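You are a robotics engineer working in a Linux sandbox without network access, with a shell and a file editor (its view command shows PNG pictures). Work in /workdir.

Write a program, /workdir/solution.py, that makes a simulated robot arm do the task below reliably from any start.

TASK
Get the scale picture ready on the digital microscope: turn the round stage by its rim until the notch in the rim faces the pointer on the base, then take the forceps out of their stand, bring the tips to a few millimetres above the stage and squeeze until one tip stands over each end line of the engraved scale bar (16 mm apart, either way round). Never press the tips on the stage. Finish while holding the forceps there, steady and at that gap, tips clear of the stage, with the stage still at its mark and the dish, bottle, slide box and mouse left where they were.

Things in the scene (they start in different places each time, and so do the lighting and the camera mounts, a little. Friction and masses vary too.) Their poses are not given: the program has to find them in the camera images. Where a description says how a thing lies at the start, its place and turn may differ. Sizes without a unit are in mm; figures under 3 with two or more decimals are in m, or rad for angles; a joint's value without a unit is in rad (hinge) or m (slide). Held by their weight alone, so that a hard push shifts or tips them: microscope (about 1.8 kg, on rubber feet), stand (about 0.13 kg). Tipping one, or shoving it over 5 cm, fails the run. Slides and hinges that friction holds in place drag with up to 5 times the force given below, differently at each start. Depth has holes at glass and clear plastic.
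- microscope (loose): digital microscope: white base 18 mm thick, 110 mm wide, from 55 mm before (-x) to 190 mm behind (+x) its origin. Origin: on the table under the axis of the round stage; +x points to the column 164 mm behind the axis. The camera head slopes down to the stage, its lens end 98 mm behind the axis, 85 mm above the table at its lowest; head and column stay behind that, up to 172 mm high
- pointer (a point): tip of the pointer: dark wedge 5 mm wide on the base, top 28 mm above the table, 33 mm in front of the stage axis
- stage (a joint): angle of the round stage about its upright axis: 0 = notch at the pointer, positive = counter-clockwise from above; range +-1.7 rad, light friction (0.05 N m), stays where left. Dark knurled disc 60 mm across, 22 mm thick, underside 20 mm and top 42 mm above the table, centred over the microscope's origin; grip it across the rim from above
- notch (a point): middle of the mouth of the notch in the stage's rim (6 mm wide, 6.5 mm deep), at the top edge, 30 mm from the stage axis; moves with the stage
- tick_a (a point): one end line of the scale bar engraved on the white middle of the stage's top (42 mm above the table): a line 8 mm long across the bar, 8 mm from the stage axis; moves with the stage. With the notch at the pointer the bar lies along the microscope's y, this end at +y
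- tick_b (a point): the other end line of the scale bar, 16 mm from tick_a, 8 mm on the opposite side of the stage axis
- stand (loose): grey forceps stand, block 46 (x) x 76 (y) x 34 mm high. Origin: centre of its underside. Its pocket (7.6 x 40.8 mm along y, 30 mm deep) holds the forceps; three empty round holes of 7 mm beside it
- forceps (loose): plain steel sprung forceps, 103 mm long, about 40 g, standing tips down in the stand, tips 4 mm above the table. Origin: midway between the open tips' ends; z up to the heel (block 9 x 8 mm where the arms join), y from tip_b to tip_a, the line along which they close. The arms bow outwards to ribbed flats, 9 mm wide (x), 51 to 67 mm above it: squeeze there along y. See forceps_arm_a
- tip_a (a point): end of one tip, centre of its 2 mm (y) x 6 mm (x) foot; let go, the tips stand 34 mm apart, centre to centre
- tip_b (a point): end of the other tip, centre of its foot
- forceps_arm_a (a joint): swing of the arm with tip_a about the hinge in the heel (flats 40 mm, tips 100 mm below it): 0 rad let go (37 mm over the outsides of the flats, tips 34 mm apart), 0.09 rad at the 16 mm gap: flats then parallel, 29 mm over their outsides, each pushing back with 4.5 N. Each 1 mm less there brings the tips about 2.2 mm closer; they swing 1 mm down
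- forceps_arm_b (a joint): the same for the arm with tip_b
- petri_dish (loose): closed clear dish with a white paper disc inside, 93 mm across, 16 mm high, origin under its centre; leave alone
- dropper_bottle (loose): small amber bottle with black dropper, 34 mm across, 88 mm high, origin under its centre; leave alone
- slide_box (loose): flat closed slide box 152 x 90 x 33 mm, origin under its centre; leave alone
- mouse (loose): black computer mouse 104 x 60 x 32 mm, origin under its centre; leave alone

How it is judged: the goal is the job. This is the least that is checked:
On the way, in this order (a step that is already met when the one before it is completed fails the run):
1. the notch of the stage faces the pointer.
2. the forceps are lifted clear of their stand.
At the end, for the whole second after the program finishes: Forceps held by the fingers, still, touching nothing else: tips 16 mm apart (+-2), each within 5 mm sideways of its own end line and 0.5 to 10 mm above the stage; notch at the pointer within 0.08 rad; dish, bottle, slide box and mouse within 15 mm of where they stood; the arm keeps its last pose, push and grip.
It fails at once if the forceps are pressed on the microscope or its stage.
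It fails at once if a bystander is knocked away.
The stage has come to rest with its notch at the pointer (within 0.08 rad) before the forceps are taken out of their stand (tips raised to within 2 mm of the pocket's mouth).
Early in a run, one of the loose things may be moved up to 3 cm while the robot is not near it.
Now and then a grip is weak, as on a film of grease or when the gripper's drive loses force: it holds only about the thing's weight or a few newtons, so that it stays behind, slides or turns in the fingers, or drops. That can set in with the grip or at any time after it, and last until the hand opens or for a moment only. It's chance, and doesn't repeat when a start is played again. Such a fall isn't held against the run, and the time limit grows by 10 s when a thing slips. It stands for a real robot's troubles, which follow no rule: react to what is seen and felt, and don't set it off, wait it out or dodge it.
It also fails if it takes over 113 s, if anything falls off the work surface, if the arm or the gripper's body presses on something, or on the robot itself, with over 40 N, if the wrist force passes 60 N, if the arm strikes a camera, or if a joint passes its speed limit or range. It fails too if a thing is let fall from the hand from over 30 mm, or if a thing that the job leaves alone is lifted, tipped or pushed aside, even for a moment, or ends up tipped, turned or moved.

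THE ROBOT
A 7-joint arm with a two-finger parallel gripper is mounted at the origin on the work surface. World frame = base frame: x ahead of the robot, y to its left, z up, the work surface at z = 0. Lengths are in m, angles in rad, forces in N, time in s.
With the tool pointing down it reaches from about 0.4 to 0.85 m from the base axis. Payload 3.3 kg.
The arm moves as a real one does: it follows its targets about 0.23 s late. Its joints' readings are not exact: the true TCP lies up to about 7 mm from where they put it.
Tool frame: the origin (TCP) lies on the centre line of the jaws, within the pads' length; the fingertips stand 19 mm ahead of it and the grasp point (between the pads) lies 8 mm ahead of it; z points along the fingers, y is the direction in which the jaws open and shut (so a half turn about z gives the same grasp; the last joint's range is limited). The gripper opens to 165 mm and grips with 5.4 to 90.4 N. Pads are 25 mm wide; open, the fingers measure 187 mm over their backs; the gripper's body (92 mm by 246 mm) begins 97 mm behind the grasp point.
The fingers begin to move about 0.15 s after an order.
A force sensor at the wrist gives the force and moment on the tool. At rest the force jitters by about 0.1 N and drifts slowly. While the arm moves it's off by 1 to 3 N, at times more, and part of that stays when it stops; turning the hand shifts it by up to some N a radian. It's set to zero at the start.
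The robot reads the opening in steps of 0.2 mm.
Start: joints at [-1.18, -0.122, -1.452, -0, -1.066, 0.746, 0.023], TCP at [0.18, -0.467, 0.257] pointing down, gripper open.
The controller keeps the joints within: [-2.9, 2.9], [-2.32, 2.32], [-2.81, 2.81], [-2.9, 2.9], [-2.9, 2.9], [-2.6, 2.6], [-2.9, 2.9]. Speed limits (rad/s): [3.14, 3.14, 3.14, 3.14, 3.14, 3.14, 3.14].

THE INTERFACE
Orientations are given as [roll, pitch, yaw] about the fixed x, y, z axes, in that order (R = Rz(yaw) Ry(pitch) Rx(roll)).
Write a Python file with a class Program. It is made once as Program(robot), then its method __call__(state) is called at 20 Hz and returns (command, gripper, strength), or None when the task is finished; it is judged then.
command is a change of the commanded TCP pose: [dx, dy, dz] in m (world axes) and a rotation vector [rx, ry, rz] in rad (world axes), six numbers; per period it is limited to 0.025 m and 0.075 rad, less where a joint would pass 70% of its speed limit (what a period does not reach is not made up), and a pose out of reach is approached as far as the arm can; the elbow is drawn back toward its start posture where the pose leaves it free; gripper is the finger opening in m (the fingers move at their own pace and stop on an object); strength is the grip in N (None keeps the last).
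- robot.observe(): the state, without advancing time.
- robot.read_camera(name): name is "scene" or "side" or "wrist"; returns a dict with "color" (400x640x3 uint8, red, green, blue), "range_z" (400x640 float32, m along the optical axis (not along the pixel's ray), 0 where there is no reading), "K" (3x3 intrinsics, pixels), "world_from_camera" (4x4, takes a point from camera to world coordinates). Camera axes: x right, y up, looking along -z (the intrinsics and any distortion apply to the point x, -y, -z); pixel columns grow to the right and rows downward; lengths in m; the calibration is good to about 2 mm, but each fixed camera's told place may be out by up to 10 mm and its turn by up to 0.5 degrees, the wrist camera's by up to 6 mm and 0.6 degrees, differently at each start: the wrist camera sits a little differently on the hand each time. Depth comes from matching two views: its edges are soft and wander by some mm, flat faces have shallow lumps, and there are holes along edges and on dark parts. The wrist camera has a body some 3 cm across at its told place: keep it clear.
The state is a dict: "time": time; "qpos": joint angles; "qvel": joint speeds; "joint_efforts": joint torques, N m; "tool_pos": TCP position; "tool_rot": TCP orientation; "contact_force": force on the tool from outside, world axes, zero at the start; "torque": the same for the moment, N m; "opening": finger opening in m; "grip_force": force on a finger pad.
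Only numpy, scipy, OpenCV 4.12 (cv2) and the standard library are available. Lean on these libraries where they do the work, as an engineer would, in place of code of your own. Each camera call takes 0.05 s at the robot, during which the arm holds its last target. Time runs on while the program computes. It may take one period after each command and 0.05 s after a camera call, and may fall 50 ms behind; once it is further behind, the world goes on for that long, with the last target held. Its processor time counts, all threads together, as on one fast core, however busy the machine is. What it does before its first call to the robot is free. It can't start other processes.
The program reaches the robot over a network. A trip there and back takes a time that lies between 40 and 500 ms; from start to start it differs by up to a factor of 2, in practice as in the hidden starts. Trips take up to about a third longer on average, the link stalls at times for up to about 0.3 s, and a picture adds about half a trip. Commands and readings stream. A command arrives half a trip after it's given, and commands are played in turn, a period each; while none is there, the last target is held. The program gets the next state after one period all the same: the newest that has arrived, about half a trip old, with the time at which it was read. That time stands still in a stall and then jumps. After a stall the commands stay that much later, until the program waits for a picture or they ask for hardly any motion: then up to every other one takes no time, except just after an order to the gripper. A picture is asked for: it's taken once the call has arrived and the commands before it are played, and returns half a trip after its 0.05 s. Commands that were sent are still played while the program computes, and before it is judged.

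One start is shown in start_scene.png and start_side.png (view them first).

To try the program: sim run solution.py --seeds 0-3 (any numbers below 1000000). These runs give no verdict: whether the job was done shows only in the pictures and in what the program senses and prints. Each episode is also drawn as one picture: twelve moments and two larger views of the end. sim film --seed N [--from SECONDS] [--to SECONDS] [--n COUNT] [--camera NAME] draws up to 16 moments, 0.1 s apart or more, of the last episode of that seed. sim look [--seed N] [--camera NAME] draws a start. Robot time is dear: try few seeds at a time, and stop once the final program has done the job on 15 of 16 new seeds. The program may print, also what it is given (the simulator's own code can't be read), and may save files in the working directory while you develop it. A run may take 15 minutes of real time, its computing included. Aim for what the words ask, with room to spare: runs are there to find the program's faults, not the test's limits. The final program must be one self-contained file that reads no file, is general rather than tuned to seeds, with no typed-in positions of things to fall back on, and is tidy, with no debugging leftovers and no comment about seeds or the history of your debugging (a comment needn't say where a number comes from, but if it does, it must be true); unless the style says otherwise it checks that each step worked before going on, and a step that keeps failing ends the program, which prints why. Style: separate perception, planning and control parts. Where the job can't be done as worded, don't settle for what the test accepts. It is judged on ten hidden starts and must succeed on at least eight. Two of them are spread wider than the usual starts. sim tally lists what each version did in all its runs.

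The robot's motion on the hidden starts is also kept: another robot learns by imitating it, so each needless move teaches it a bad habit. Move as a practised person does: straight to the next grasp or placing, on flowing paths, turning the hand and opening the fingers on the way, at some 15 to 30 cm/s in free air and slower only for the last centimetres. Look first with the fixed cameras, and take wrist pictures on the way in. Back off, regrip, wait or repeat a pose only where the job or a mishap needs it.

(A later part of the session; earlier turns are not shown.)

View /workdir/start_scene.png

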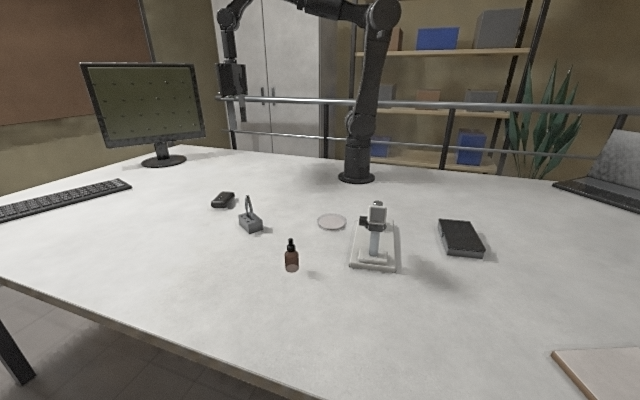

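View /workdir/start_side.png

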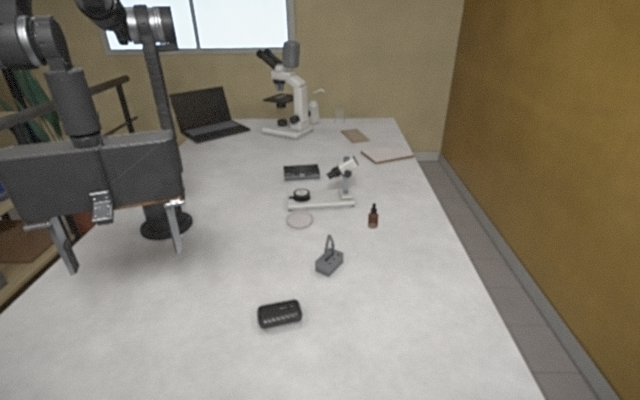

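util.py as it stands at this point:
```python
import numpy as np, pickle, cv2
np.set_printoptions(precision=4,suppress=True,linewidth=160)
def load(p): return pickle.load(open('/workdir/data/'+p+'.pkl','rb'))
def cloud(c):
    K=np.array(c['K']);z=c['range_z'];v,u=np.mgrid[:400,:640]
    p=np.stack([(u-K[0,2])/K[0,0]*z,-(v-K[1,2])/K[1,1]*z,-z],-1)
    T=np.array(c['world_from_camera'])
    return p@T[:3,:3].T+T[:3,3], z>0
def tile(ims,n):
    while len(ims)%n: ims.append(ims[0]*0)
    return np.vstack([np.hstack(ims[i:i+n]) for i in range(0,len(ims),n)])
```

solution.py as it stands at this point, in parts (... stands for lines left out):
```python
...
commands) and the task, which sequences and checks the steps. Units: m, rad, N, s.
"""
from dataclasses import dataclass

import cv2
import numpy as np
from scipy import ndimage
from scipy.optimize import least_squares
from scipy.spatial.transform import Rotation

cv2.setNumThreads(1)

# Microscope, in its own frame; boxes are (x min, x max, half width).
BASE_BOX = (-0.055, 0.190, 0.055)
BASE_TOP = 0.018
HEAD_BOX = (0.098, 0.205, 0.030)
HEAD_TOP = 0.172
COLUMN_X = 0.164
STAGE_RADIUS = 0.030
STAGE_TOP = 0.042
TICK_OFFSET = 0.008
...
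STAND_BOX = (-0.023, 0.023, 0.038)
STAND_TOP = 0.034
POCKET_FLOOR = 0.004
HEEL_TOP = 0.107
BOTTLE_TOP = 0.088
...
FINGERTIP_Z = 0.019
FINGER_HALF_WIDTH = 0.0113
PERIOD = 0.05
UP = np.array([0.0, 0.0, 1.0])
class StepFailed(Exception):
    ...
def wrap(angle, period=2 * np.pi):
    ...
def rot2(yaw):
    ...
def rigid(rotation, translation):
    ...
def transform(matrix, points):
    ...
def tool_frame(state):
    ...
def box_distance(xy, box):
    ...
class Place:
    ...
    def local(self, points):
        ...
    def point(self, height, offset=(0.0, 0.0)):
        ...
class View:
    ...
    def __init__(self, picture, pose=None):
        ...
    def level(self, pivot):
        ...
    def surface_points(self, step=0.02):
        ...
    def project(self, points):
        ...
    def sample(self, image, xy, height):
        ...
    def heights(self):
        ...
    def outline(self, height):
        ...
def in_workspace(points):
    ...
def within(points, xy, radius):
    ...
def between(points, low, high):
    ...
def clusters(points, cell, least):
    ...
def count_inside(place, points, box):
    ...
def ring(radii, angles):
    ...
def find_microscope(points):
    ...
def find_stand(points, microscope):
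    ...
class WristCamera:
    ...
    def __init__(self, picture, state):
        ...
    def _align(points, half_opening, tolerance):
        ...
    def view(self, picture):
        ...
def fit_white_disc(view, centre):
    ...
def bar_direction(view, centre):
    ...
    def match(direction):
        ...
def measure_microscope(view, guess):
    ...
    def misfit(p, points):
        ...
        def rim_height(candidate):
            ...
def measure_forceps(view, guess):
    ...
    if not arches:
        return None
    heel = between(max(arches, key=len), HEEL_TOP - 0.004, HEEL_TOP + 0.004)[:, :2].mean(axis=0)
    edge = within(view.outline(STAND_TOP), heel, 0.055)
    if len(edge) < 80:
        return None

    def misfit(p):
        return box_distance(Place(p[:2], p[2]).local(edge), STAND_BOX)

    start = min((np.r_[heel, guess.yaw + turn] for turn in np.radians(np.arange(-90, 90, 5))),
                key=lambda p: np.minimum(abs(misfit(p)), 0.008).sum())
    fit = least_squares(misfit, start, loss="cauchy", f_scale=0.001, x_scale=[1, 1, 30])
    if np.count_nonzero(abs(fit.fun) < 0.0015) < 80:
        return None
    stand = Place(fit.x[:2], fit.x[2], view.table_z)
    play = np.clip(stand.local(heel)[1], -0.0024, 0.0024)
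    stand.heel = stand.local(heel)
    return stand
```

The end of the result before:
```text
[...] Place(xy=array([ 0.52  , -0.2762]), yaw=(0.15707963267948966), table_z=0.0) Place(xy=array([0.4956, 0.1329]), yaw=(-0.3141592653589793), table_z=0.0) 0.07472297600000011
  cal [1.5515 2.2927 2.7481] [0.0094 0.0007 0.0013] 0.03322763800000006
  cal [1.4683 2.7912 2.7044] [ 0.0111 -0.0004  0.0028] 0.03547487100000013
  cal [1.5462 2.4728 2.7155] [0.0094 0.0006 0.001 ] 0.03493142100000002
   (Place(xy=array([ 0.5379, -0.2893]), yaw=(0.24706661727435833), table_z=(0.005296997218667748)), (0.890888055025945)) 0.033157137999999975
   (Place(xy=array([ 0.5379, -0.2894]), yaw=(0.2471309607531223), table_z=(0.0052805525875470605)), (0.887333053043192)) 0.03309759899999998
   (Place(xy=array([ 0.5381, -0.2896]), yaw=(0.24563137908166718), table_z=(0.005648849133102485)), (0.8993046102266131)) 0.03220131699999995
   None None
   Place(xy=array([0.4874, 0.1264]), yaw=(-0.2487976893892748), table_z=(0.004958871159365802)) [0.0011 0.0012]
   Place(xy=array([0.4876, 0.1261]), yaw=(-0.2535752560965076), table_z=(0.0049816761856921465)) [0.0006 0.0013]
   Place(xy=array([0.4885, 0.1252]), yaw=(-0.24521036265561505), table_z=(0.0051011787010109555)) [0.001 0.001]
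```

```bash
cd /workdir; python3 - <<'E'
s=open('solution.py').read()
s=s[:s.index("    def misfit(p):\n        return box_distance(Place(p[:2], p[2])")]
s+='''    def misfit(p):
        return box_distance(Place(p[:2], p[2]).local(edge), STAND_BOX) + p[3]

    fitted = min((np.r_[heel, guess.yaw + turn, 0.0] for turn in np.radians(np.arange(-90, 90, 5))),
                 key=lambda p: np.minimum(abs(misfit(p)), 0.008).sum())
    for tolerance in (0.006, 0.002):
        edge = edge[abs(misfit(fitted)) < tolerance]
        if len(edge) < 80:
            return None
        fitted = least_squares(lambda p: np.r_[misfit(p), p[3]], fitted, loss="soft_l1", f_scale=0.001).x
    stand = Place(fitted[:2], fitted[2], view.table_z)
    stand.heel = stand.local(heel)
    return stand


def find_obstacles(points):
    """Tall things as rows of x, y and top height."""
    tall = clusters(between(points, 0.055, HEAD_TOP + 0.01), 0.01, 8)
    return np.vstack([np.c_[c[::3, :2], np.full(len(c[::3]), c[:, 2].max())] for c in tall])


# --------------------------------------------------------------------------- planning

SPEED = 0.29
ACCELERATION = 0.8
TURN_RADIUS = 0.24  # path length that one radian of turning counts for
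BLEND = 0.012
LOW_THINGS_TOP = 0.045
CLEARANCE = 0.022
INNER_REACH = 0.38

# Where a thing may lie from the TCP (ahead, to the left) to show past the camera's bracket.
VIEW_OFFSETS = np.array([(0.045, 0.065), (0.07, 0.045), (0.09, 0.0), (0.085, -0.07)])


@dataclass
class Pose:
    """TCP pose. At zero yaw the camera's side faces +x; pitch swings the fingers to that side."""
    position: np.ndarray
    yaw: float
    pitch: float = 0.0

    def rotation(self):
        return Rotation.from_euler("ZYX", [self.yaw + np.pi, self.pitch, np.pi])

    def shifted(self, shift):
        return Pose(self.position + shift, self.yaw, self.pitch)


def facing_yaw(place):
    """Of the two hand yaws that give the same grasp, the one with the camera away from the base."""
    bearing = np.arctan2(place.xy[1], place.xy[0])
    return bearing + wrap(place.yaw - bearing, np.pi)


class Planner:
    def __init__(self, obstacles):
        self.obstacles = obstacles

    def safe_height(self, xy, hang):
        """Lowest TCP heights for passing over places with `hang` sticking out below the TCP."""
        gap = np.linalg.norm(np.atleast_2d(xy)[:, None] - self.obstacles[:, :2], axis=2)
        tops = np.where(gap < 0.08, self.obstacles[:, 2], LOW_THINGS_TOP)
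        return tops.max(axis=1) + hang + CLEARANCE

    def view_pose(self, place, yaw, neighbour, height, hang=FINGERTIP_Z):
        """A pose that shows a thing to the wrist camera, on the way between it and neighbour."""
        def detour(xy):
            cramped = max(INNER_REACH - np.linalg.norm(xy), 0.0)
            return np.linalg.norm(xy - place.xy) + np.linalg.norm(xy - neighbour[:2]) + 2 * cramped
        xy = min(place.xy - VIEW_OFFSETS @ rot2(yaw).T, key=detour)
        return Pose(np.r_[xy, max(height, self.safe_height(xy, hang)[0]) + place.table_z], yaw)

    def transfer(self, start, goal, rise=0.0, drop=0.0, hang=FINGERTIP_Z):
        """Poses, one per period: up by rise, over whatever stands in the way, down by drop."""
        share = np.linspace(0, 1, 41)
        over = np.linspace(start.position + rise * UP, goal.position + drop * UP, len(share))
        reach = np.hypot(over[:, 0], over[:, 1])
        bulge = max(min(INNER_REACH, reach[0], reach[-1]) - reach.min(), 0.0)
        over[:, :2] *= (1 + bulge * np.sin(np.pi * share) / reach)[:, None]
        heights = np.maximum(over[:, 2], self.safe_height(over[:, :2], hang))
        hull = np.sort(ConvexHull(np.r_[np.c_[share, heights], [(0, -1), (1, -1)]]).vertices)[:-2]
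        over[:, 2] = np.interp(share, share[hull], heights[hull])
        angles = np.linspace((start.yaw, start.pitch), (goal.yaw, goal.pitch), len(share))
        corners = [start, *(Pose(p, *a) for p, a in zip(over, angles)), goal]
        return timed_path(corners, braking=0.25 if drop else 0.6)


def timed_path(corners, speed=SPEED, braking=0.6):
    """Poses, one per period, along a polyline with its corners rounded and its speed eased."""
    line = np.array([np.r_[c.position, c.yaw * TURN_RADIUS, c.pitch * TURN_RADIUS] for c in corners])

    def lengths(points):
        steps = np.diff(points, axis=0)
        steps = np.maximum(np.linalg.norm(steps[:, :3], axis=1), np.linalg.norm(steps[:, 3:], axis=1))
        return np.r_[0, np.cumsum(steps + 1e-9)]

    along = lengths(line)
    even, spacing = np.linspace(0, along[-1], int(along[-1] / 0.001) + 5, retstep=True)
    sigma = min(BLEND / spacing, len(even) / 4)
    pad = int(4 * sigma) + 1
    line = np.pad(interp1d(along, line, axis=0)(even), ((pad, pad), (0, 0)), "reflect", reflect_type="odd")
    line = ndimage.gaussian_filter1d(line, sigma, axis=0)[pad:-pad]

    along = lengths(line)
    bend = np.linalg.norm(np.gradient(np.gradient(line[:, :3], along, axis=0), along, axis=0), axis=1)
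    limit = np.minimum(speed ** 2, 1.5 * ACCELERATION / (bend + 1e-9))
    limit[[0, -1]] = 0
    limit = np.minimum.accumulate(limit - 2 * ACCELERATION * along) + 2 * ACCELERATION * along
    limit = np.minimum.accumulate((limit + 2 * braking * along)[::-1])[::-1] - 2 * braking * along
    pace = np.sqrt(np.maximum(limit, 1e-12))
    times = np.r_[0, np.cumsum(2 * np.diff(along) / (pace[1:] + pace[:-1]))]
    ticks = np.linspace(0, times[-1], int(times[-1] / PERIOD) + 2)[1:]
    return [Pose(p[:3], *(p[3:] / TURN_RADIUS)) for p in interp1d(times, line, axis=0)(ticks)]


# ---------------------------------------------------------------------------- control

class Arm:
    """Streams poses and gripper orders. Its generators yield one command per period."""

    def __init__(self, state):
        self.state = state
        self.pose = Pose(np.array(state["tool_pos"]), wrap(state["tool_rot"][2] - np.pi))
        self.opening, self.strength = state["opening"], None

    def command(self, pose):
        turn = (pose.rotation() * self.pose.rotation().inv()).as_rotvec()
        change, self.pose = np.r_[pose.position - self.pose.position, turn], pose
        return change, self.opening, self.strength

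    def follow(self, path, stop_if=lambda: False):
        """Follow a path; False if stop_if cut it short."""
        for pose in path:
            if stop_if():
                return False
            yield self.command(pose)
        return True

    def hold(self, seconds, until=lambda: False):
        """Stay put for at most this long; True if the condition came about."""
        return not (yield from self.follow([self.pose] * round(seconds / PERIOD), until))


# ------------------------------------------------------------------------------- task

class Program:
    def __init__(self, robot):
        self.robot = robot
        self.arm = None
        self.steps = self.run()

    def __call__(self, state):
        self.arm = self.arm or Arm(state)
        self.arm.state = state
        return next(self.steps, None)

    def look(self):
        return self.wrist.view(self.robot.read_camera("wrist"))

    def run(self):
        arm = self.arm
        vs=[View(self.robot.read_camera(n)) for n in('scene','side')]
        self.wrist=WristCamera(self.robot.read_camera('wrist'),self.robot.observe())
        P=np.vstack([in_workspace(v.level(v.pose[:3,3].copy()).points[v.valid]) for v in vs])
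        m=find_microscope(P);s=find_stand(P,m);pl=Planner(find_obstacles(P));print(m,s)
        arm.opening=.1
        yield from arm.follow(pl.transfer(arm.pose,pl.view_pose(m,m.yaw,arm.pose.position,.095)))
        m,a=measure_microscope(self.look(),m);print(m,a)
        g=Pose(m.point(.029+FINGERTIP_Z),m.yaw+a/2)
        yield from arm.follow(pl.transfer(arm.pose,g,drop=.04))
        arm.opening,arm.strength=.05,25
        yield from arm.hold(2,lambda:arm.state['grip_force']>10)
        yield from arm.follow(timed_path([g,Pose(g.position,g.yaw-a)],.24,.4))
        yield from arm.hold(.2)
        arm.opening=.078
        yield from arm.hold(.2)
        yield from arm.follow(pl.transfer(arm.pose,pl.view_pose(m,arm.pose.yaw,s.xy,.11),rise=.04))
        m,a=measure_microscope(self.look(),m);print(m,a)
        arm.opening=.07
        yield from arm.follow(pl.transfer(arm.pose,pl.view_pose(s,facing_yaw(s),arm.pose.position,.14)))
        s=measure_forceps(self.look(),s);print(s,s.heel)
        h=.064
        g=Pose(s.point(h),facing_yaw(s))
        yield from arm.follow(pl.transfer(arm.pose,g,drop=.06))
        arm.opening,arm.strength=.031,20
        yield from arm.hold(2,lambda:arm.state['opening']<.0315)
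        hang=h-.004
        yield from arm.follow(pl.transfer(arm.pose,pl.view_pose(m,m.yaw,s.xy,.12,hang),rise=.06,hang=hang))
        m,a=measure_microscope(self.look(),m);print(m,a)
        self.robot.read_camera('scene');self.robot.read_camera('side')
        yield from arm.follow(pl.transfer(arm.pose,Pose(m.point(.042+.0055+hang),m.yaw+a),drop=.02,hang=hang))
        arm.opening=.029
        yield from arm.hold(1)
        self.look();self.robot.read_camera('scene');self.robot.read_camera('side')
'''
s=s.replace("from scipy.optimize import least_squares\n","from scipy.interpolate import interp1d\nfrom scipy.optimize import least_squares\nfrom scipy.spatial import ConvexHull\n")
open('solution.py','w').write(s)
E
cat > wrap.txt <<'E'

import pickle, traceback, time as _t
class _R:
    def __init__(s,r,o): s.r=r;s.o=o
    def observe(s): return s.r.observe()
    def read_camera(s,n):
        c=s.r.read_camera(n);a=s.o.p.arm.pose
        s.o.pics.append(dict(c,name=n,st=s.r.observe(),cmd=np.r_[a.position,a.yaw,a.pitch]));return c
_P=Program
class Program:
    def __init__(s,r): s.pics=[];s.log=[];s.p=_P(_R(r,s))
    def __call__(s,st):
        try: c=s.p(st)
        except Exception: print(traceback.format_exc());c=None
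        if c is not None and 'inject' in globals(): c=inject(s,st,c)
        a=s.p.arm;s.log.append((st,np.r_[a.pose.position,a.pose.yaw,a.pose.pitch],a.opening))
        if c is None:
            tag=f"{int(abs(s.pics[0]['world_from_camera'][0,3])*1e7)}";print('TAG',tag)
            pickle.dump((s.pics,s.log),open(f'/workdir/data/r_{tag}.pkl','wb'))
        return c
E
cat > dev.sh <<'E'
# usage: dev.sh seeds [prefix] [extra file]
cat solution.py wrap.txt $3 > dev.py
sim run dev.py --seeds $1 > out.txt
awk -v p=${2:-r} '/^seed [0-9]+:/{s=$2+0} /TAG/{system("mv data/r_"$2".pkl data/"p s".pkl")}' out.txt
grep -v -e TAG -e printed: out.txt | sed 's/np.float64//g; s/(forces smoothed.*limit)//'
E
bash dev.sh 0-3
```

```text
seed 0: ran (23.2 s, 0.3 s of it while the program computed)
  peaks : {'wrist_N': 7.12, 'joint_speed': 0.55}
    Place(xy=array([0.48672166, 0.19137521]), yaw=(-0.3665191429188092), table_z=0.0) Place(xy=array([ 0.52441275, -0.06759477]), yaw=(0.7330382858376184), table_z=0.0)
    Place(xy=array([0.48152921, 0.20255843]), yaw=(-0.3842076244826969), table_z=(0.004008062843377555)) 0.47496474558640234
    Place(xy=array([0.48135107, 0.20316975]), yaw=(-0.38586893172177833), table_z=(0.004113837011288077)) 0.008877813291003012
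    Place(xy=array([ 0.52874278, -0.06164328]), yaw=(0.7492393686633525), table_z=(0.003959840071448645)) [-0.00024245  0.0003466 ]
    Place(xy=array([0.4839963 , 0.18557277]), yaw=(-0.38682233761840834), table_z=(0.004070754364446483)) 0.006340560683644414
seed 1: ran (25.54 s, 0.26 s of it while the program computed)
  peaks : {'wrist_N': 5.44, 'joint_speed': 0.31}
    Place(xy=array([ 0.49291101, -0.19159699]), yaw=(-0.10471975511965978), table_z=0.0) Place(xy=array([0.53362421, 0.33771749]), yaw=(-0.4188790204786391), table_z=0.0)
    Place(xy=array([ 0.48822723, -0.18435329]), yaw=(-0.09045169948454954), table_z=(0.004581166615741733)) 1.0364201540654765
    Place(xy=array([ 0.48780874, -0.18259555]), yaw=(-0.09248799596279451), table_z=(0.004460280927054874)) 0.022674825883021388
    Place(xy=array([0.5268837 , 0.33994887]), yaw=(-0.3345602008941878), table_z=(0.0048055631114024555)) [ 0.00017051 -0.00075759]
    Place(xy=array([ 0.51064326, -0.19337523]), yaw=(-0.09140447611652879), table_z=(0.004336708734764494)) 0.014609989028778303
seed 2: ran (25.67 s, 0.24 s of it while the program computed)
  peaks : {'wrist_N': 8.15, 'joint_speed': 0.31}
    Place(xy=array([0.50166153, 0.26627907]), yaw=(-0.15707963267948966), table_z=0.0) Place(xy=array([ 0.54101059, -0.19500217]), yaw=(-0.4188790204786391), table_z=0.0)
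    Place(xy=array([0.51171911, 0.273808  ]), yaw=(-0.16594521930424372), table_z=(0.0037056483026893933)) 0.9443620656937144
    Place(xy=array([0.51094614, 0.2742889 ]), yaw=(-0.16642042238106566), table_z=(0.0037948277407674758)) 0.019812765213542027
    Place(xy=array([ 0.54662342, -0.19259049]), yaw=(-0.44777854735063866), table_z=(0.0036880353898738893)) [-1.65577637e-05  6.06996717e-04]
    Place(xy=array([0.51116349, 0.27407666]), yaw=(-0.16871016103701417), table_z=(0.0037183552698329125)) 0.02210250386949042
seed 3: ran (23.9 s, 0.19 s of it while the program computed)
  peaks : {'wrist_N': 6.06, 'joint_speed': 0.32}
    Place(xy=array([ 0.51996425, -0.27619121]), yaw=(0.15707963267948966), table_z=0.0) Place(xy=array([0.49564857, 0.13289713]), yaw=(-0.3141592653589793), table_z=0.0)
    Place(xy=array([ 0.51722884, -0.28130773]), yaw=(0.2481531456033427), table_z=(0.005262544476205416)) 0.8863108681929717
    Place(xy=array([ 0.51686006, -0.27976672]), yaw=(0.2434015530648074), table_z=(0.005105570311161711)) 0.014907176230353425
    Place(xy=array([0.48969058, 0.1264535 ]), yaw=(-0.2548590269613722), table_z=(0.004956981850719883)) [ 0.00037479 -0.00055614]
    Place(xy=array([ 0.53770009, -0.28855386]), yaw=(0.2460287555113796), table_z=(0.005072382730603481)) 0.008789315279792653
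seed 0 drawn, picture: /workdir/pics/film_20_0.png
seed 1 drawn, picture: /workdir/pics/film_20_1.png
seed 2 drawn, picture: /workdir/pics/film_20_2.png
seed 3 drawn, picture: /workdir/pics/film_20_3.png
4 run
```

View /workdir/pics/film_20_0.png

```bash
cd /workdir; cat > crops.py <<'E'
from util import *
import solution as S,sys
ims=[]
for n in sys.argv[1:]:
    pics,log=load(n)
    for c in pics[-5:]:
        v=S.View(c);u,w,z=v.project(c['cmd'][:3]-[0,0,.015]);h=30 if c['name']!='wrist' else 60
        ims.append(cv2.resize(cv2.getRectSubPix(c['color'],(2*h,2*h),(round(u),round(w)))[...,::-1],(390,390),interpolation=cv2.INTER_CUBIC))
cv2.imwrite('pics/a.png',tile(ims,5))
E
python3 crops.py r0 r1 r2 r3
cat > lg.py <<'E'
from util import *
import sys
pics,log=load(sys.argv[1]);a,b,k=map(float,sys.argv[2:5])
print([(c['name'],round(c['st']['time'],1)) for c in pics])
np.set_printoptions(precision=2)
for st,p,o in log[::int(k)]:
    if a<st['time']<b: print(f"{st['time']:.2f} {o*1e3:.1f} {st['opening']*1e3:.1f} g{st['grip_force']:.2f}",(p[:3]*1e3).round(),((st['tool_pos']-p[:3])*1e3).round(1),f"{p[3]:.2f} {(st['tool_rot'][2]-p[3])%(2*np.pi)-np.pi:.3f}",st['contact_force'],f"{st['torque'][2]:.2f}")
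E
python3 lg.py r0 5 30 3
```

View /workdir/pics/a.png

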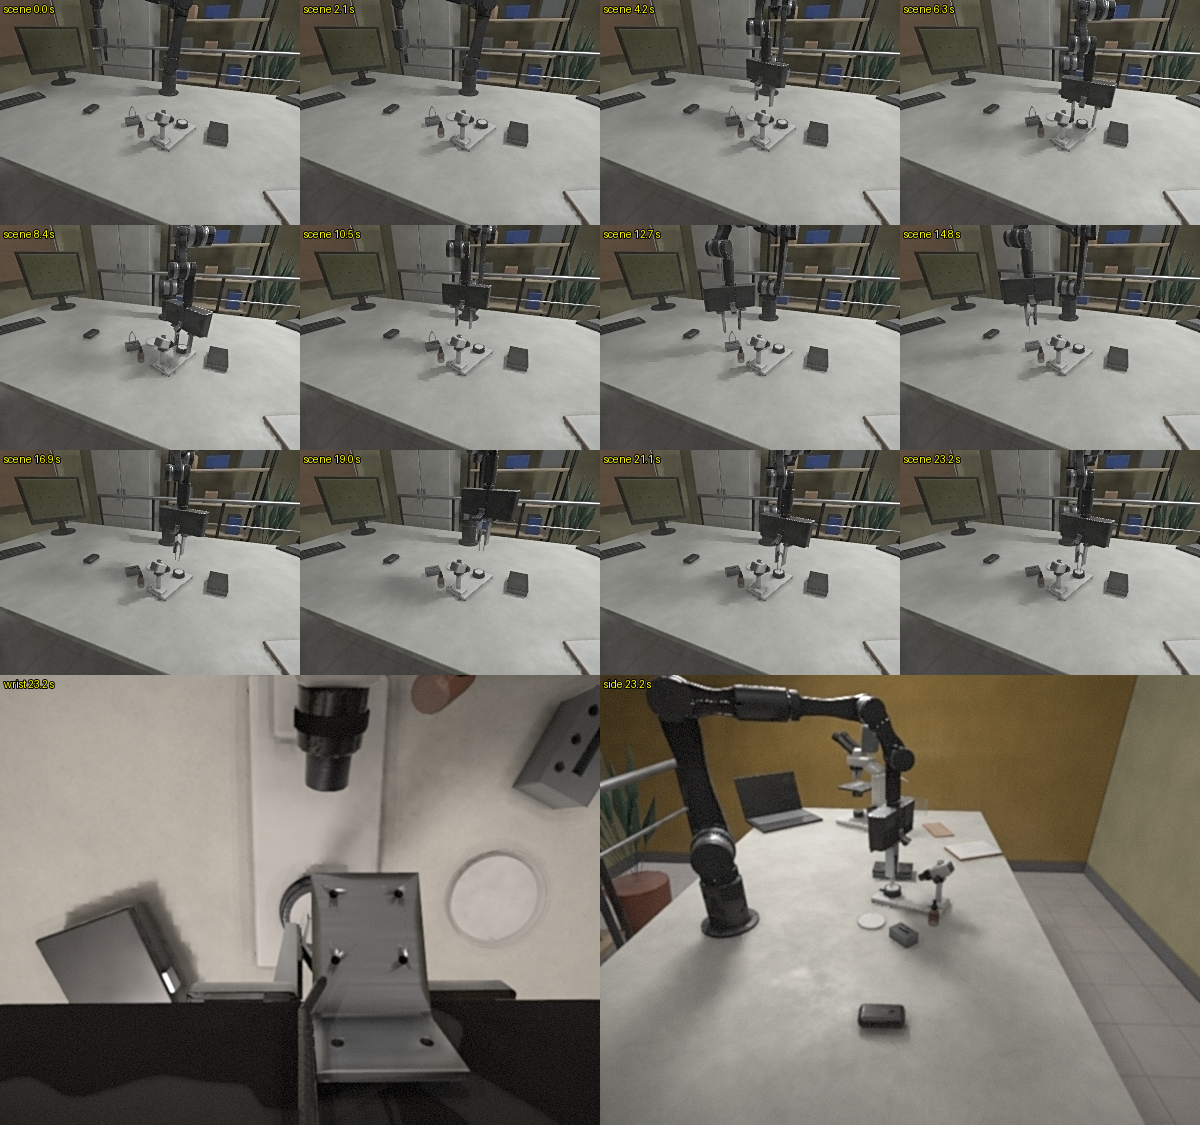

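```text
[('scene', 0.3), ('side', 0.7), ('wrist', 1.2), ('wrist', 4.6), ('wrist', 9.3), ('wrist', 11.4), ('wrist', 16.2), ('scene', 16.7), ('side', 17.2), ('wrist', 20.9), ('scene', 21.3), ('side', 21.8)]
5.08 100.0 100.1 g0.00 [459. 182.  93.] [-37.4 -34.9   3.2] -0.23 -0.137 [-1.87 -0.5  -0.19] -0.02
5.23 100.0 100.1 g0.00 [474. 196.  90.] [-52.4 -48.6   5.7] -0.17 -0.192 [-1.83 -1.08  0.06] -0.01
5.35 100.0 100.1 g0.00 [481. 202.  76.] [-52.7 -50.9  19.5] -0.15 -0.199 [-0.99 -3.15  0.8 ] -0.02
5.53 100.0 100.1 g0.00 [482. 203.  63.] [-36.1 -34.8  32.5] -0.15 -0.137 [-1.68 -0.98  1.2 ] -0.03
5.68 100.0 100.1 g0.00 [482. 203.  55.] [-18.7 -19.   39.3] -0.15 -0.076 [-0.98  0.75  2.07] -0.01
5.83 100.0 100.1 g0.00 [482. 203.  52.] [-5.8 -5.9 35.4] -0.15 -0.026 [-0.49 -1.22  0.33] -0.01
5.94 50.0 100.1 g0.00 [482. 203.  52.] [-3.3 -1.5 26.4] -0.15 -0.009 [-1.29 -0.53 -0.18] -0.01
6.14 50.0 100.1 g0.00 [482. 203.  52.] [ 0.5  0.9 12.5] -0.15 -0.001 [-2.75 -0.47 -0.02] 0.01
6.28 50.0 100.1 g0.00 [482. 203.  52.] [0.2 0.7 5.9] -0.15 0.000 [-2.89 -0.81 -0.29] -0.02
6.42 50.0 89.3 g0.00 [482. 203.  52.] [0.1 0.7 2.8] -0.15 0.001 [-2.51 -0.5  -0.4 ] -0.01
6.54 50.0 59.5 g27.05 [482. 203.  52.] [-0.   0.2  2. ] -0.15 0.005 [-4.54 -9.48  2.22] 0.03
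6.74 50.0 59.3 g25.01 [482. 203.  52.] [-0.   0.2  1.9] -0.21 0.064 [-2.31 -0.64  2.73] 0.02
6.88 50.0 59.3 g25.01 [482. 203.  52.] [-0.   0.2  1.9] -0.34 0.191 [-2.36 -0.67  3.96] 0.03
7.03 50.0 59.3 g25.01 [482. 203.  52.] [-0.   0.2  1.9] -0.46 0.312 [-2.94 -1.3   5.64] 0.14
7.18 50.0 59.3 g25.01 [482. 203.  52.] [-0.   0.3  1.9] -0.55 0.365 [-3.4  -0.73  6.5 ] 0.14
7.33 50.0 59.3 g25.01 [482. 203.  52.] [0.  0.4 1.9] -0.60 0.338 [-2.71 -0.77  5.95] 0.15
7.47 50.0 59.3 g25.01 [482. 203.  52.] [0.1 0.5 1.9] -0.62 0.258 [-4.11  1.82  6.12] 0.15
7.64 50.0 59.3 g25.01 [482. 203.  52.] [0.2 0.7 1.9] -0.62 0.138 [-3.53  1.21  5.96] 0.15
7.75 78.0 59.3 g25.02 [482. 203.  52.] [0.2 0.8 1.9] -0.62 0.083 [-3.76  1.96  6.58] 0.14
7.92 78.0 59.3 g25.02 [482. 203.  53.] [0.3 0.9 0.9] -0.62 0.030 [-3.12  2.93  6.97] 0.15
8.07 78.0 59.3 g25.02 [481. 203.  68.] [  0.4   0.9 -13.9] -0.62 0.010 [-2.87  2.35  6.58] 0.14
8.23 78.0 71.2 g0.00 [476. 200.  90.] [  6.7   2.6 -37.3] -0.62 -0.002 [-1.33 -0.05  0.28] -0.04
8.39 78.0 77.7 g0.00 [450. 191. 101.] [ 32.4  10.8 -48.6] -0.62 -0.003 [-0.86 -0.13  0.6 ] 0.00
8.53 78.0 77.9 g0.00 [424. 182. 109.] [ 55.2  18.2 -51.3] -0.62 -0.004 [-1.7   0.69 -1.68] -0.01
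8.68 78.0 77.9 g0.00 [410. 177. 113.] [ 69.9  24.6 -36.6] -0.62 -0.002 [ 0.73 -0.29 -0.68] 0.01
8.83 70.0 77.9 g0.00 [407. 175. 114.] [ 60.5  22.6 -18.9] -0.62 -0.004 [-0.26  0.76 -0.66] -0.01
9.45 70.0 77.9 g0.00 [407. 164. 115.] [ 0.7 13.5  0.3] -0.56 -0.063 [-1.34 -0.08  0.21] -0.02
9.64 70.0 77.9 g0.00 [408. 139. 118.] [-1.  38.1 -2.7] -0.42 -0.200 [-0.95 -0.32  0.03] 0.01
9.80 70.0 77.9 g0.00 [409. 106. 121.] [-1.3 71.  -6.2] -0.24 -0.381 [-1.34  0.07  0.03] -0.00
9.97 70.0 70.3 g0.00 [410.  73. 125.] [-1.6 97.8 -8.9] -0.06 -0.526 [-3.25  1.67 -1.28] -0.04
10.12 70.0 69.9 g0.00 [411.  40. 128.] [ -2.  114.6 -10.7] 0.12 -0.618 [-0.16  0.54 -1.74] -0.02
10.24 70.0 69.9 g0.00 [412.   6. 132.] [ -2.  126.2 -11.8] 0.30 -0.683 [-4.74  2.28  0.85] 0.00
10.41 70.0 69.9 g0.00 [413. -26. 135.] [ -1.3 124.8 -11.6] 0.48 -0.677 [-4.13  0.62  0.95] -0.01
10.53 70.0 69.9 g0.00 [414. -52. 138.] [ -1.2 125.1 -11.6] 0.62 -0.680 [-1.82 -1.38  1.45] -0.03
10.72 70.0 69.9 g0.00 [414. -67. 139.] [-0.6 98.2 -9.3] 0.71 -0.534 [-1.84 -2.39  2.95] -0.04
10.82 70.0 69.9 g0.00 [414. -72. 140.] [-1.4 81.2 -9. ] 0.73 -0.442 [-3.63 -4.38 -0.53] -0.02
11.45 70.0 69.9 g0.00 [423. -72. 142.] [-10.1   0.1  -1.8] 0.73 -0.015 [-2.78 -3.11 -0.79] -0.04
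11.63 70.0 69.9 g0.00 [449. -69. 143.] [-35.   -3.4  -2.5] 0.74 -0.008 [-2.73 -2.74  0.64] -0.04
11.75 70.0 69.9 g0.00 [479. -66. 143.] [-65.1  -6.3  -2.3] 0.74 -0.010 [-2.56 -2.85  0.1 ] -0.04
11.93 70.0 69.9 g0.00 [504. -64. 143.] [-86.8  -8.2  -1.2] 0.75 -0.013 [-3.04 -3.65  0.18] -0.04
12.08 70.0 69.9 g0.00 [523. -62. 139.] [-88.5  -8.6   4.7] 0.75 -0.013 [-2.72 -2.38 -0.54] -0.03
12.23 70.0 69.9 g0.00 [529. -62. 119.] [-69.2  -6.8  25.7] 0.75 -0.010 [-2.88 -2.32  0.71] -0.04
12.38 70.0 69.9 g0.00 [529. -62.  98.] [-41.5  -4.5  46.6] 0.75 -0.006 [-2.02 -1.63 -0.45] -0.05
12.52 70.0 69.9 g0.00 [529. -62.  83.] [-21.   -2.5  60.8] 0.75 -0.003 [-2.53 -0.8   0.43] -0.03
12.65 70.0 69.9 g0.00 [529. -62.  73.] [-7.5 -0.5 62.8] 0.75 -0.000 [-1.92 -2.23  1.54] -0.04
12.83 70.0 69.9 g0.00 [529. -62.  69.] [ 0.2  1.2 46.6] 0.75 0.003 [-3.55 -2.21  1.  ] -0.04
12.98 31.0 69.9 g0.00 [529. -62.  68.] [ 0.3  1.1 28.6] 0.75 0.002 [-2.54 -3.51  0.36] -0.04
13.08 31.0 69.9 g0.00 [529. -62.  68.] [ 0.2  1.1 18.7] 0.75 0.002 [-1.33 -2.51  0.07] -0.03
13.27 31.0 69.9 g0.00 [529. -62.  68.] [0.1 1.  7. ] 0.75 0.001 [-3.29 -1.85 -0.49] -0.04
13.43 31.0 62.7 g0.00 [529. -62.  68.] [0.2 0.6 2.8] 0.75 0.001 [-3.06 -2.22  0.39] -0.05
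13.58 31.0 34.0 g1.75 [529. -62.  68.] [0.2 0.4 1.8] 0.75 0.000 [-2.7  -2.22  0.46] -0.03
13.70 31.0 31.2 g2.82 [529. -62.  69.] [-0.7  0.6  0.7] 0.75 0.000 [-2.71 -2.47  0.84] -0.04
13.83 31.0 31.1 g3.12 [529. -62.  83.] [ -0.6   0.6 -13.7] 0.75 0.000 [-3.21 -2.28  1.52] -0.03
14.00 31.0 31.1 g3.16 [529. -62. 115.] [ -0.2   0.5 -45.5] 0.75 0.000 [-3.08 -1.88  2.61] -0.05
14.18 31.0 31.1 g3.21 [529. -62. 152.] [  0.    0.4 -82.9] 0.75 0.000 [-3.27 -1.81  2.68] -0.03
14.33 31.0 31.1 g2.90 [528. -59. 177.] [   0.5   -2.1 -102.8] 0.74 0.012 [-2.16 -2.27 -1.54] -0.05
14.44 31.0 31.1 g2.90 [520. -44. 184.] [  8.4 -17.4 -94.6] 0.66 0.090 [-2.64 -1.66 -3.72] -0.03
14.64 31.0 31.1 g2.89 [504. -14. 184.] [ 25.8 -47.6 -50.4] 0.51 0.243 [-2.43 -3.12 -0.11] -0.01
14.78 31.0 31.1 g2.89 [487.  20. 184.] [ 42.9 -82.2 -22.3] 0.33 0.410 [-2.18 -2.51  2.22] -0.03
14.93 31.0 31.1 g2.89 [469.  55. 173.] [  55.4 -109.3    4.9] 0.15 0.537 [-2.69 -3.52 -0.42] -0.04
15.06 31.0 31.1 g2.89 [451.  90. 159.] [  67.5 -130.2   26. ] -0.03 0.645 [-1.55 -2.53  1.84] -0.03
15.22 31.0 31.1 g2.89 [434. 122. 146.] [  70.3 -135.4   41.5] -0.19 0.674 [-1.78 -2.25 -0.85] -0.02
15.38 31.0 31.1 g2.89 [423. 145. 137.] [  64.4 -122.1   47.5] -0.31 0.611 [-1.6  -3.29  1.05] -0.02
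15.51 31.0 31.1 g2.89 [416. 158. 132.] [  56.5 -105.8   44.3] -0.37 0.529 [-2.35 -1.95  0.42] -0.03
15.66 31.0 31.1 g2.90 [416. 160. 132.] [ 39.8 -73.7  31.9] -0.39 0.366 [ 0.63 -2.89 -1.28] -0.02
17.37 31.0 31.1 g2.90 [422. 162. 145.] [ -6.9  -2.4 -12.2] -0.39 -0.000 [-1.73 -0.34 -0.42] -0.03
17.49 31.0 31.1 g2.90 [436. 168. 171.] [-20.7  -7.5 -38.7] -0.38 -0.001 [-1.67 -0.4  -0.38] -0.01
17.67 31.0 31.1 g2.90 [449. 173. 197.] [-34.1 -12.5 -64.5] -0.38 -0.002 [-2.16 -0.27 -1.49] 0.00
17.81 31.0 31.1 g2.90 [460. 177. 218.] [-42.7 -15.6 -78.3] -0.38 -0.003 [-2.2  -1.05 -1.21] -0.00
17.96 31.0 31.1 g2.90 [469. 180. 234.] [-40.6 -14.3 -75.5] -0.38 -0.002 [-3.26  2.08  0.92] -0.00
18.09 31.0 31.1 g2.90 [476. 183. 245.] [-36.1 -12.3 -64.8] -0.38 -0.001 [-3.   -0.7   0.19] -0.02
18.26 31.0 31.1 g2.89 [483. 185. 243.] [-29.3  -9.6 -38.6] -0.38 -0.000 [-2.11 -0.76 -0.77] -0.01
18.38 31.0 31.1 g2.89 [484. 186. 220.] [-23.6  -7.4  -1.1] -0.38 0.000 [-0.79  0.33  1.38] -0.01
18.57 31.0 31.1 g2.89 [484. 186. 189.] [-13.2  -3.6  49.2] -0.38 0.001 [-2.55  0.3   0.91] -0.01
18.71 31.0 31.1 g2.89 [484. 186. 162.] [-6.7 -1.5 82.3] -0.38 0.001 [-1.35  0.11  0.78] -0.03
18.85 31.0 31.1 g2.89 [484. 186. 142.] [ -2.8  -0.5 100. ] -0.38 0.001 [-2.34  0.52  0.83] -0.01
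18.98 31.0 31.1 g2.89 [484. 186. 126.] [ 0.7  0.7 99.4] -0.38 0.000 [-0.9  -0.6  -0.01] -0.01
19.13 31.0 31.1 g2.90 [484. 186. 116.] [ 0.5  0.4 81.6] -0.38 0.000 [-3.13 -1.89 -0.15] -0.01
19.32 31.0 31.1 g2.90 [484. 186. 112.] [ 0.4  0.4 54.4] -0.38 0.000 [-2.21 -1.15 -1.17] -0.01
19.47 29.0 31.1 g2.90 [484. 186. 112.] [ 0.3  0.3 34. ] -0.38 0.000 [-2.97 -0.67 -1.26] -0.01
19.62 29.0 31.1 g2.90 [484. 186. 112.] [ 0.2  0.3 17.8] -0.38 0.000 [-1.8   0.56 -0.86] -0.01
19.76 29.0 31.1 g2.90 [484. 186. 112.] [0.1 0.3 8.8] -0.38 0.000 [-2.19 -0.53 -0.56] 0.01
19.92 29.0 30.7 g3.13 [484. 186. 112.] [0.1 0.3 3.6] -0.38 0.000 [-1.78 -0.65 -0.34] -0.01
20.07 29.0 29.2 g4.20 [484. 186. 112.] [0.2 0.3 2.1] -0.38 0.000 [-1.52 -0.29 -0.66] -0.01
20.19 29.0 29.0 g4.23 [484. 186. 112.] [0.2 0.3 1.6] -0.38 0.000 [-1.63 -0.24 -0.09] -0.02
20.37 29.0 29.0 g4.24 [484. 186. 112.] [0.1 0.3 1.4] -0.38 0.000 [-1.8  -0.4  -0.08] -0.01
```

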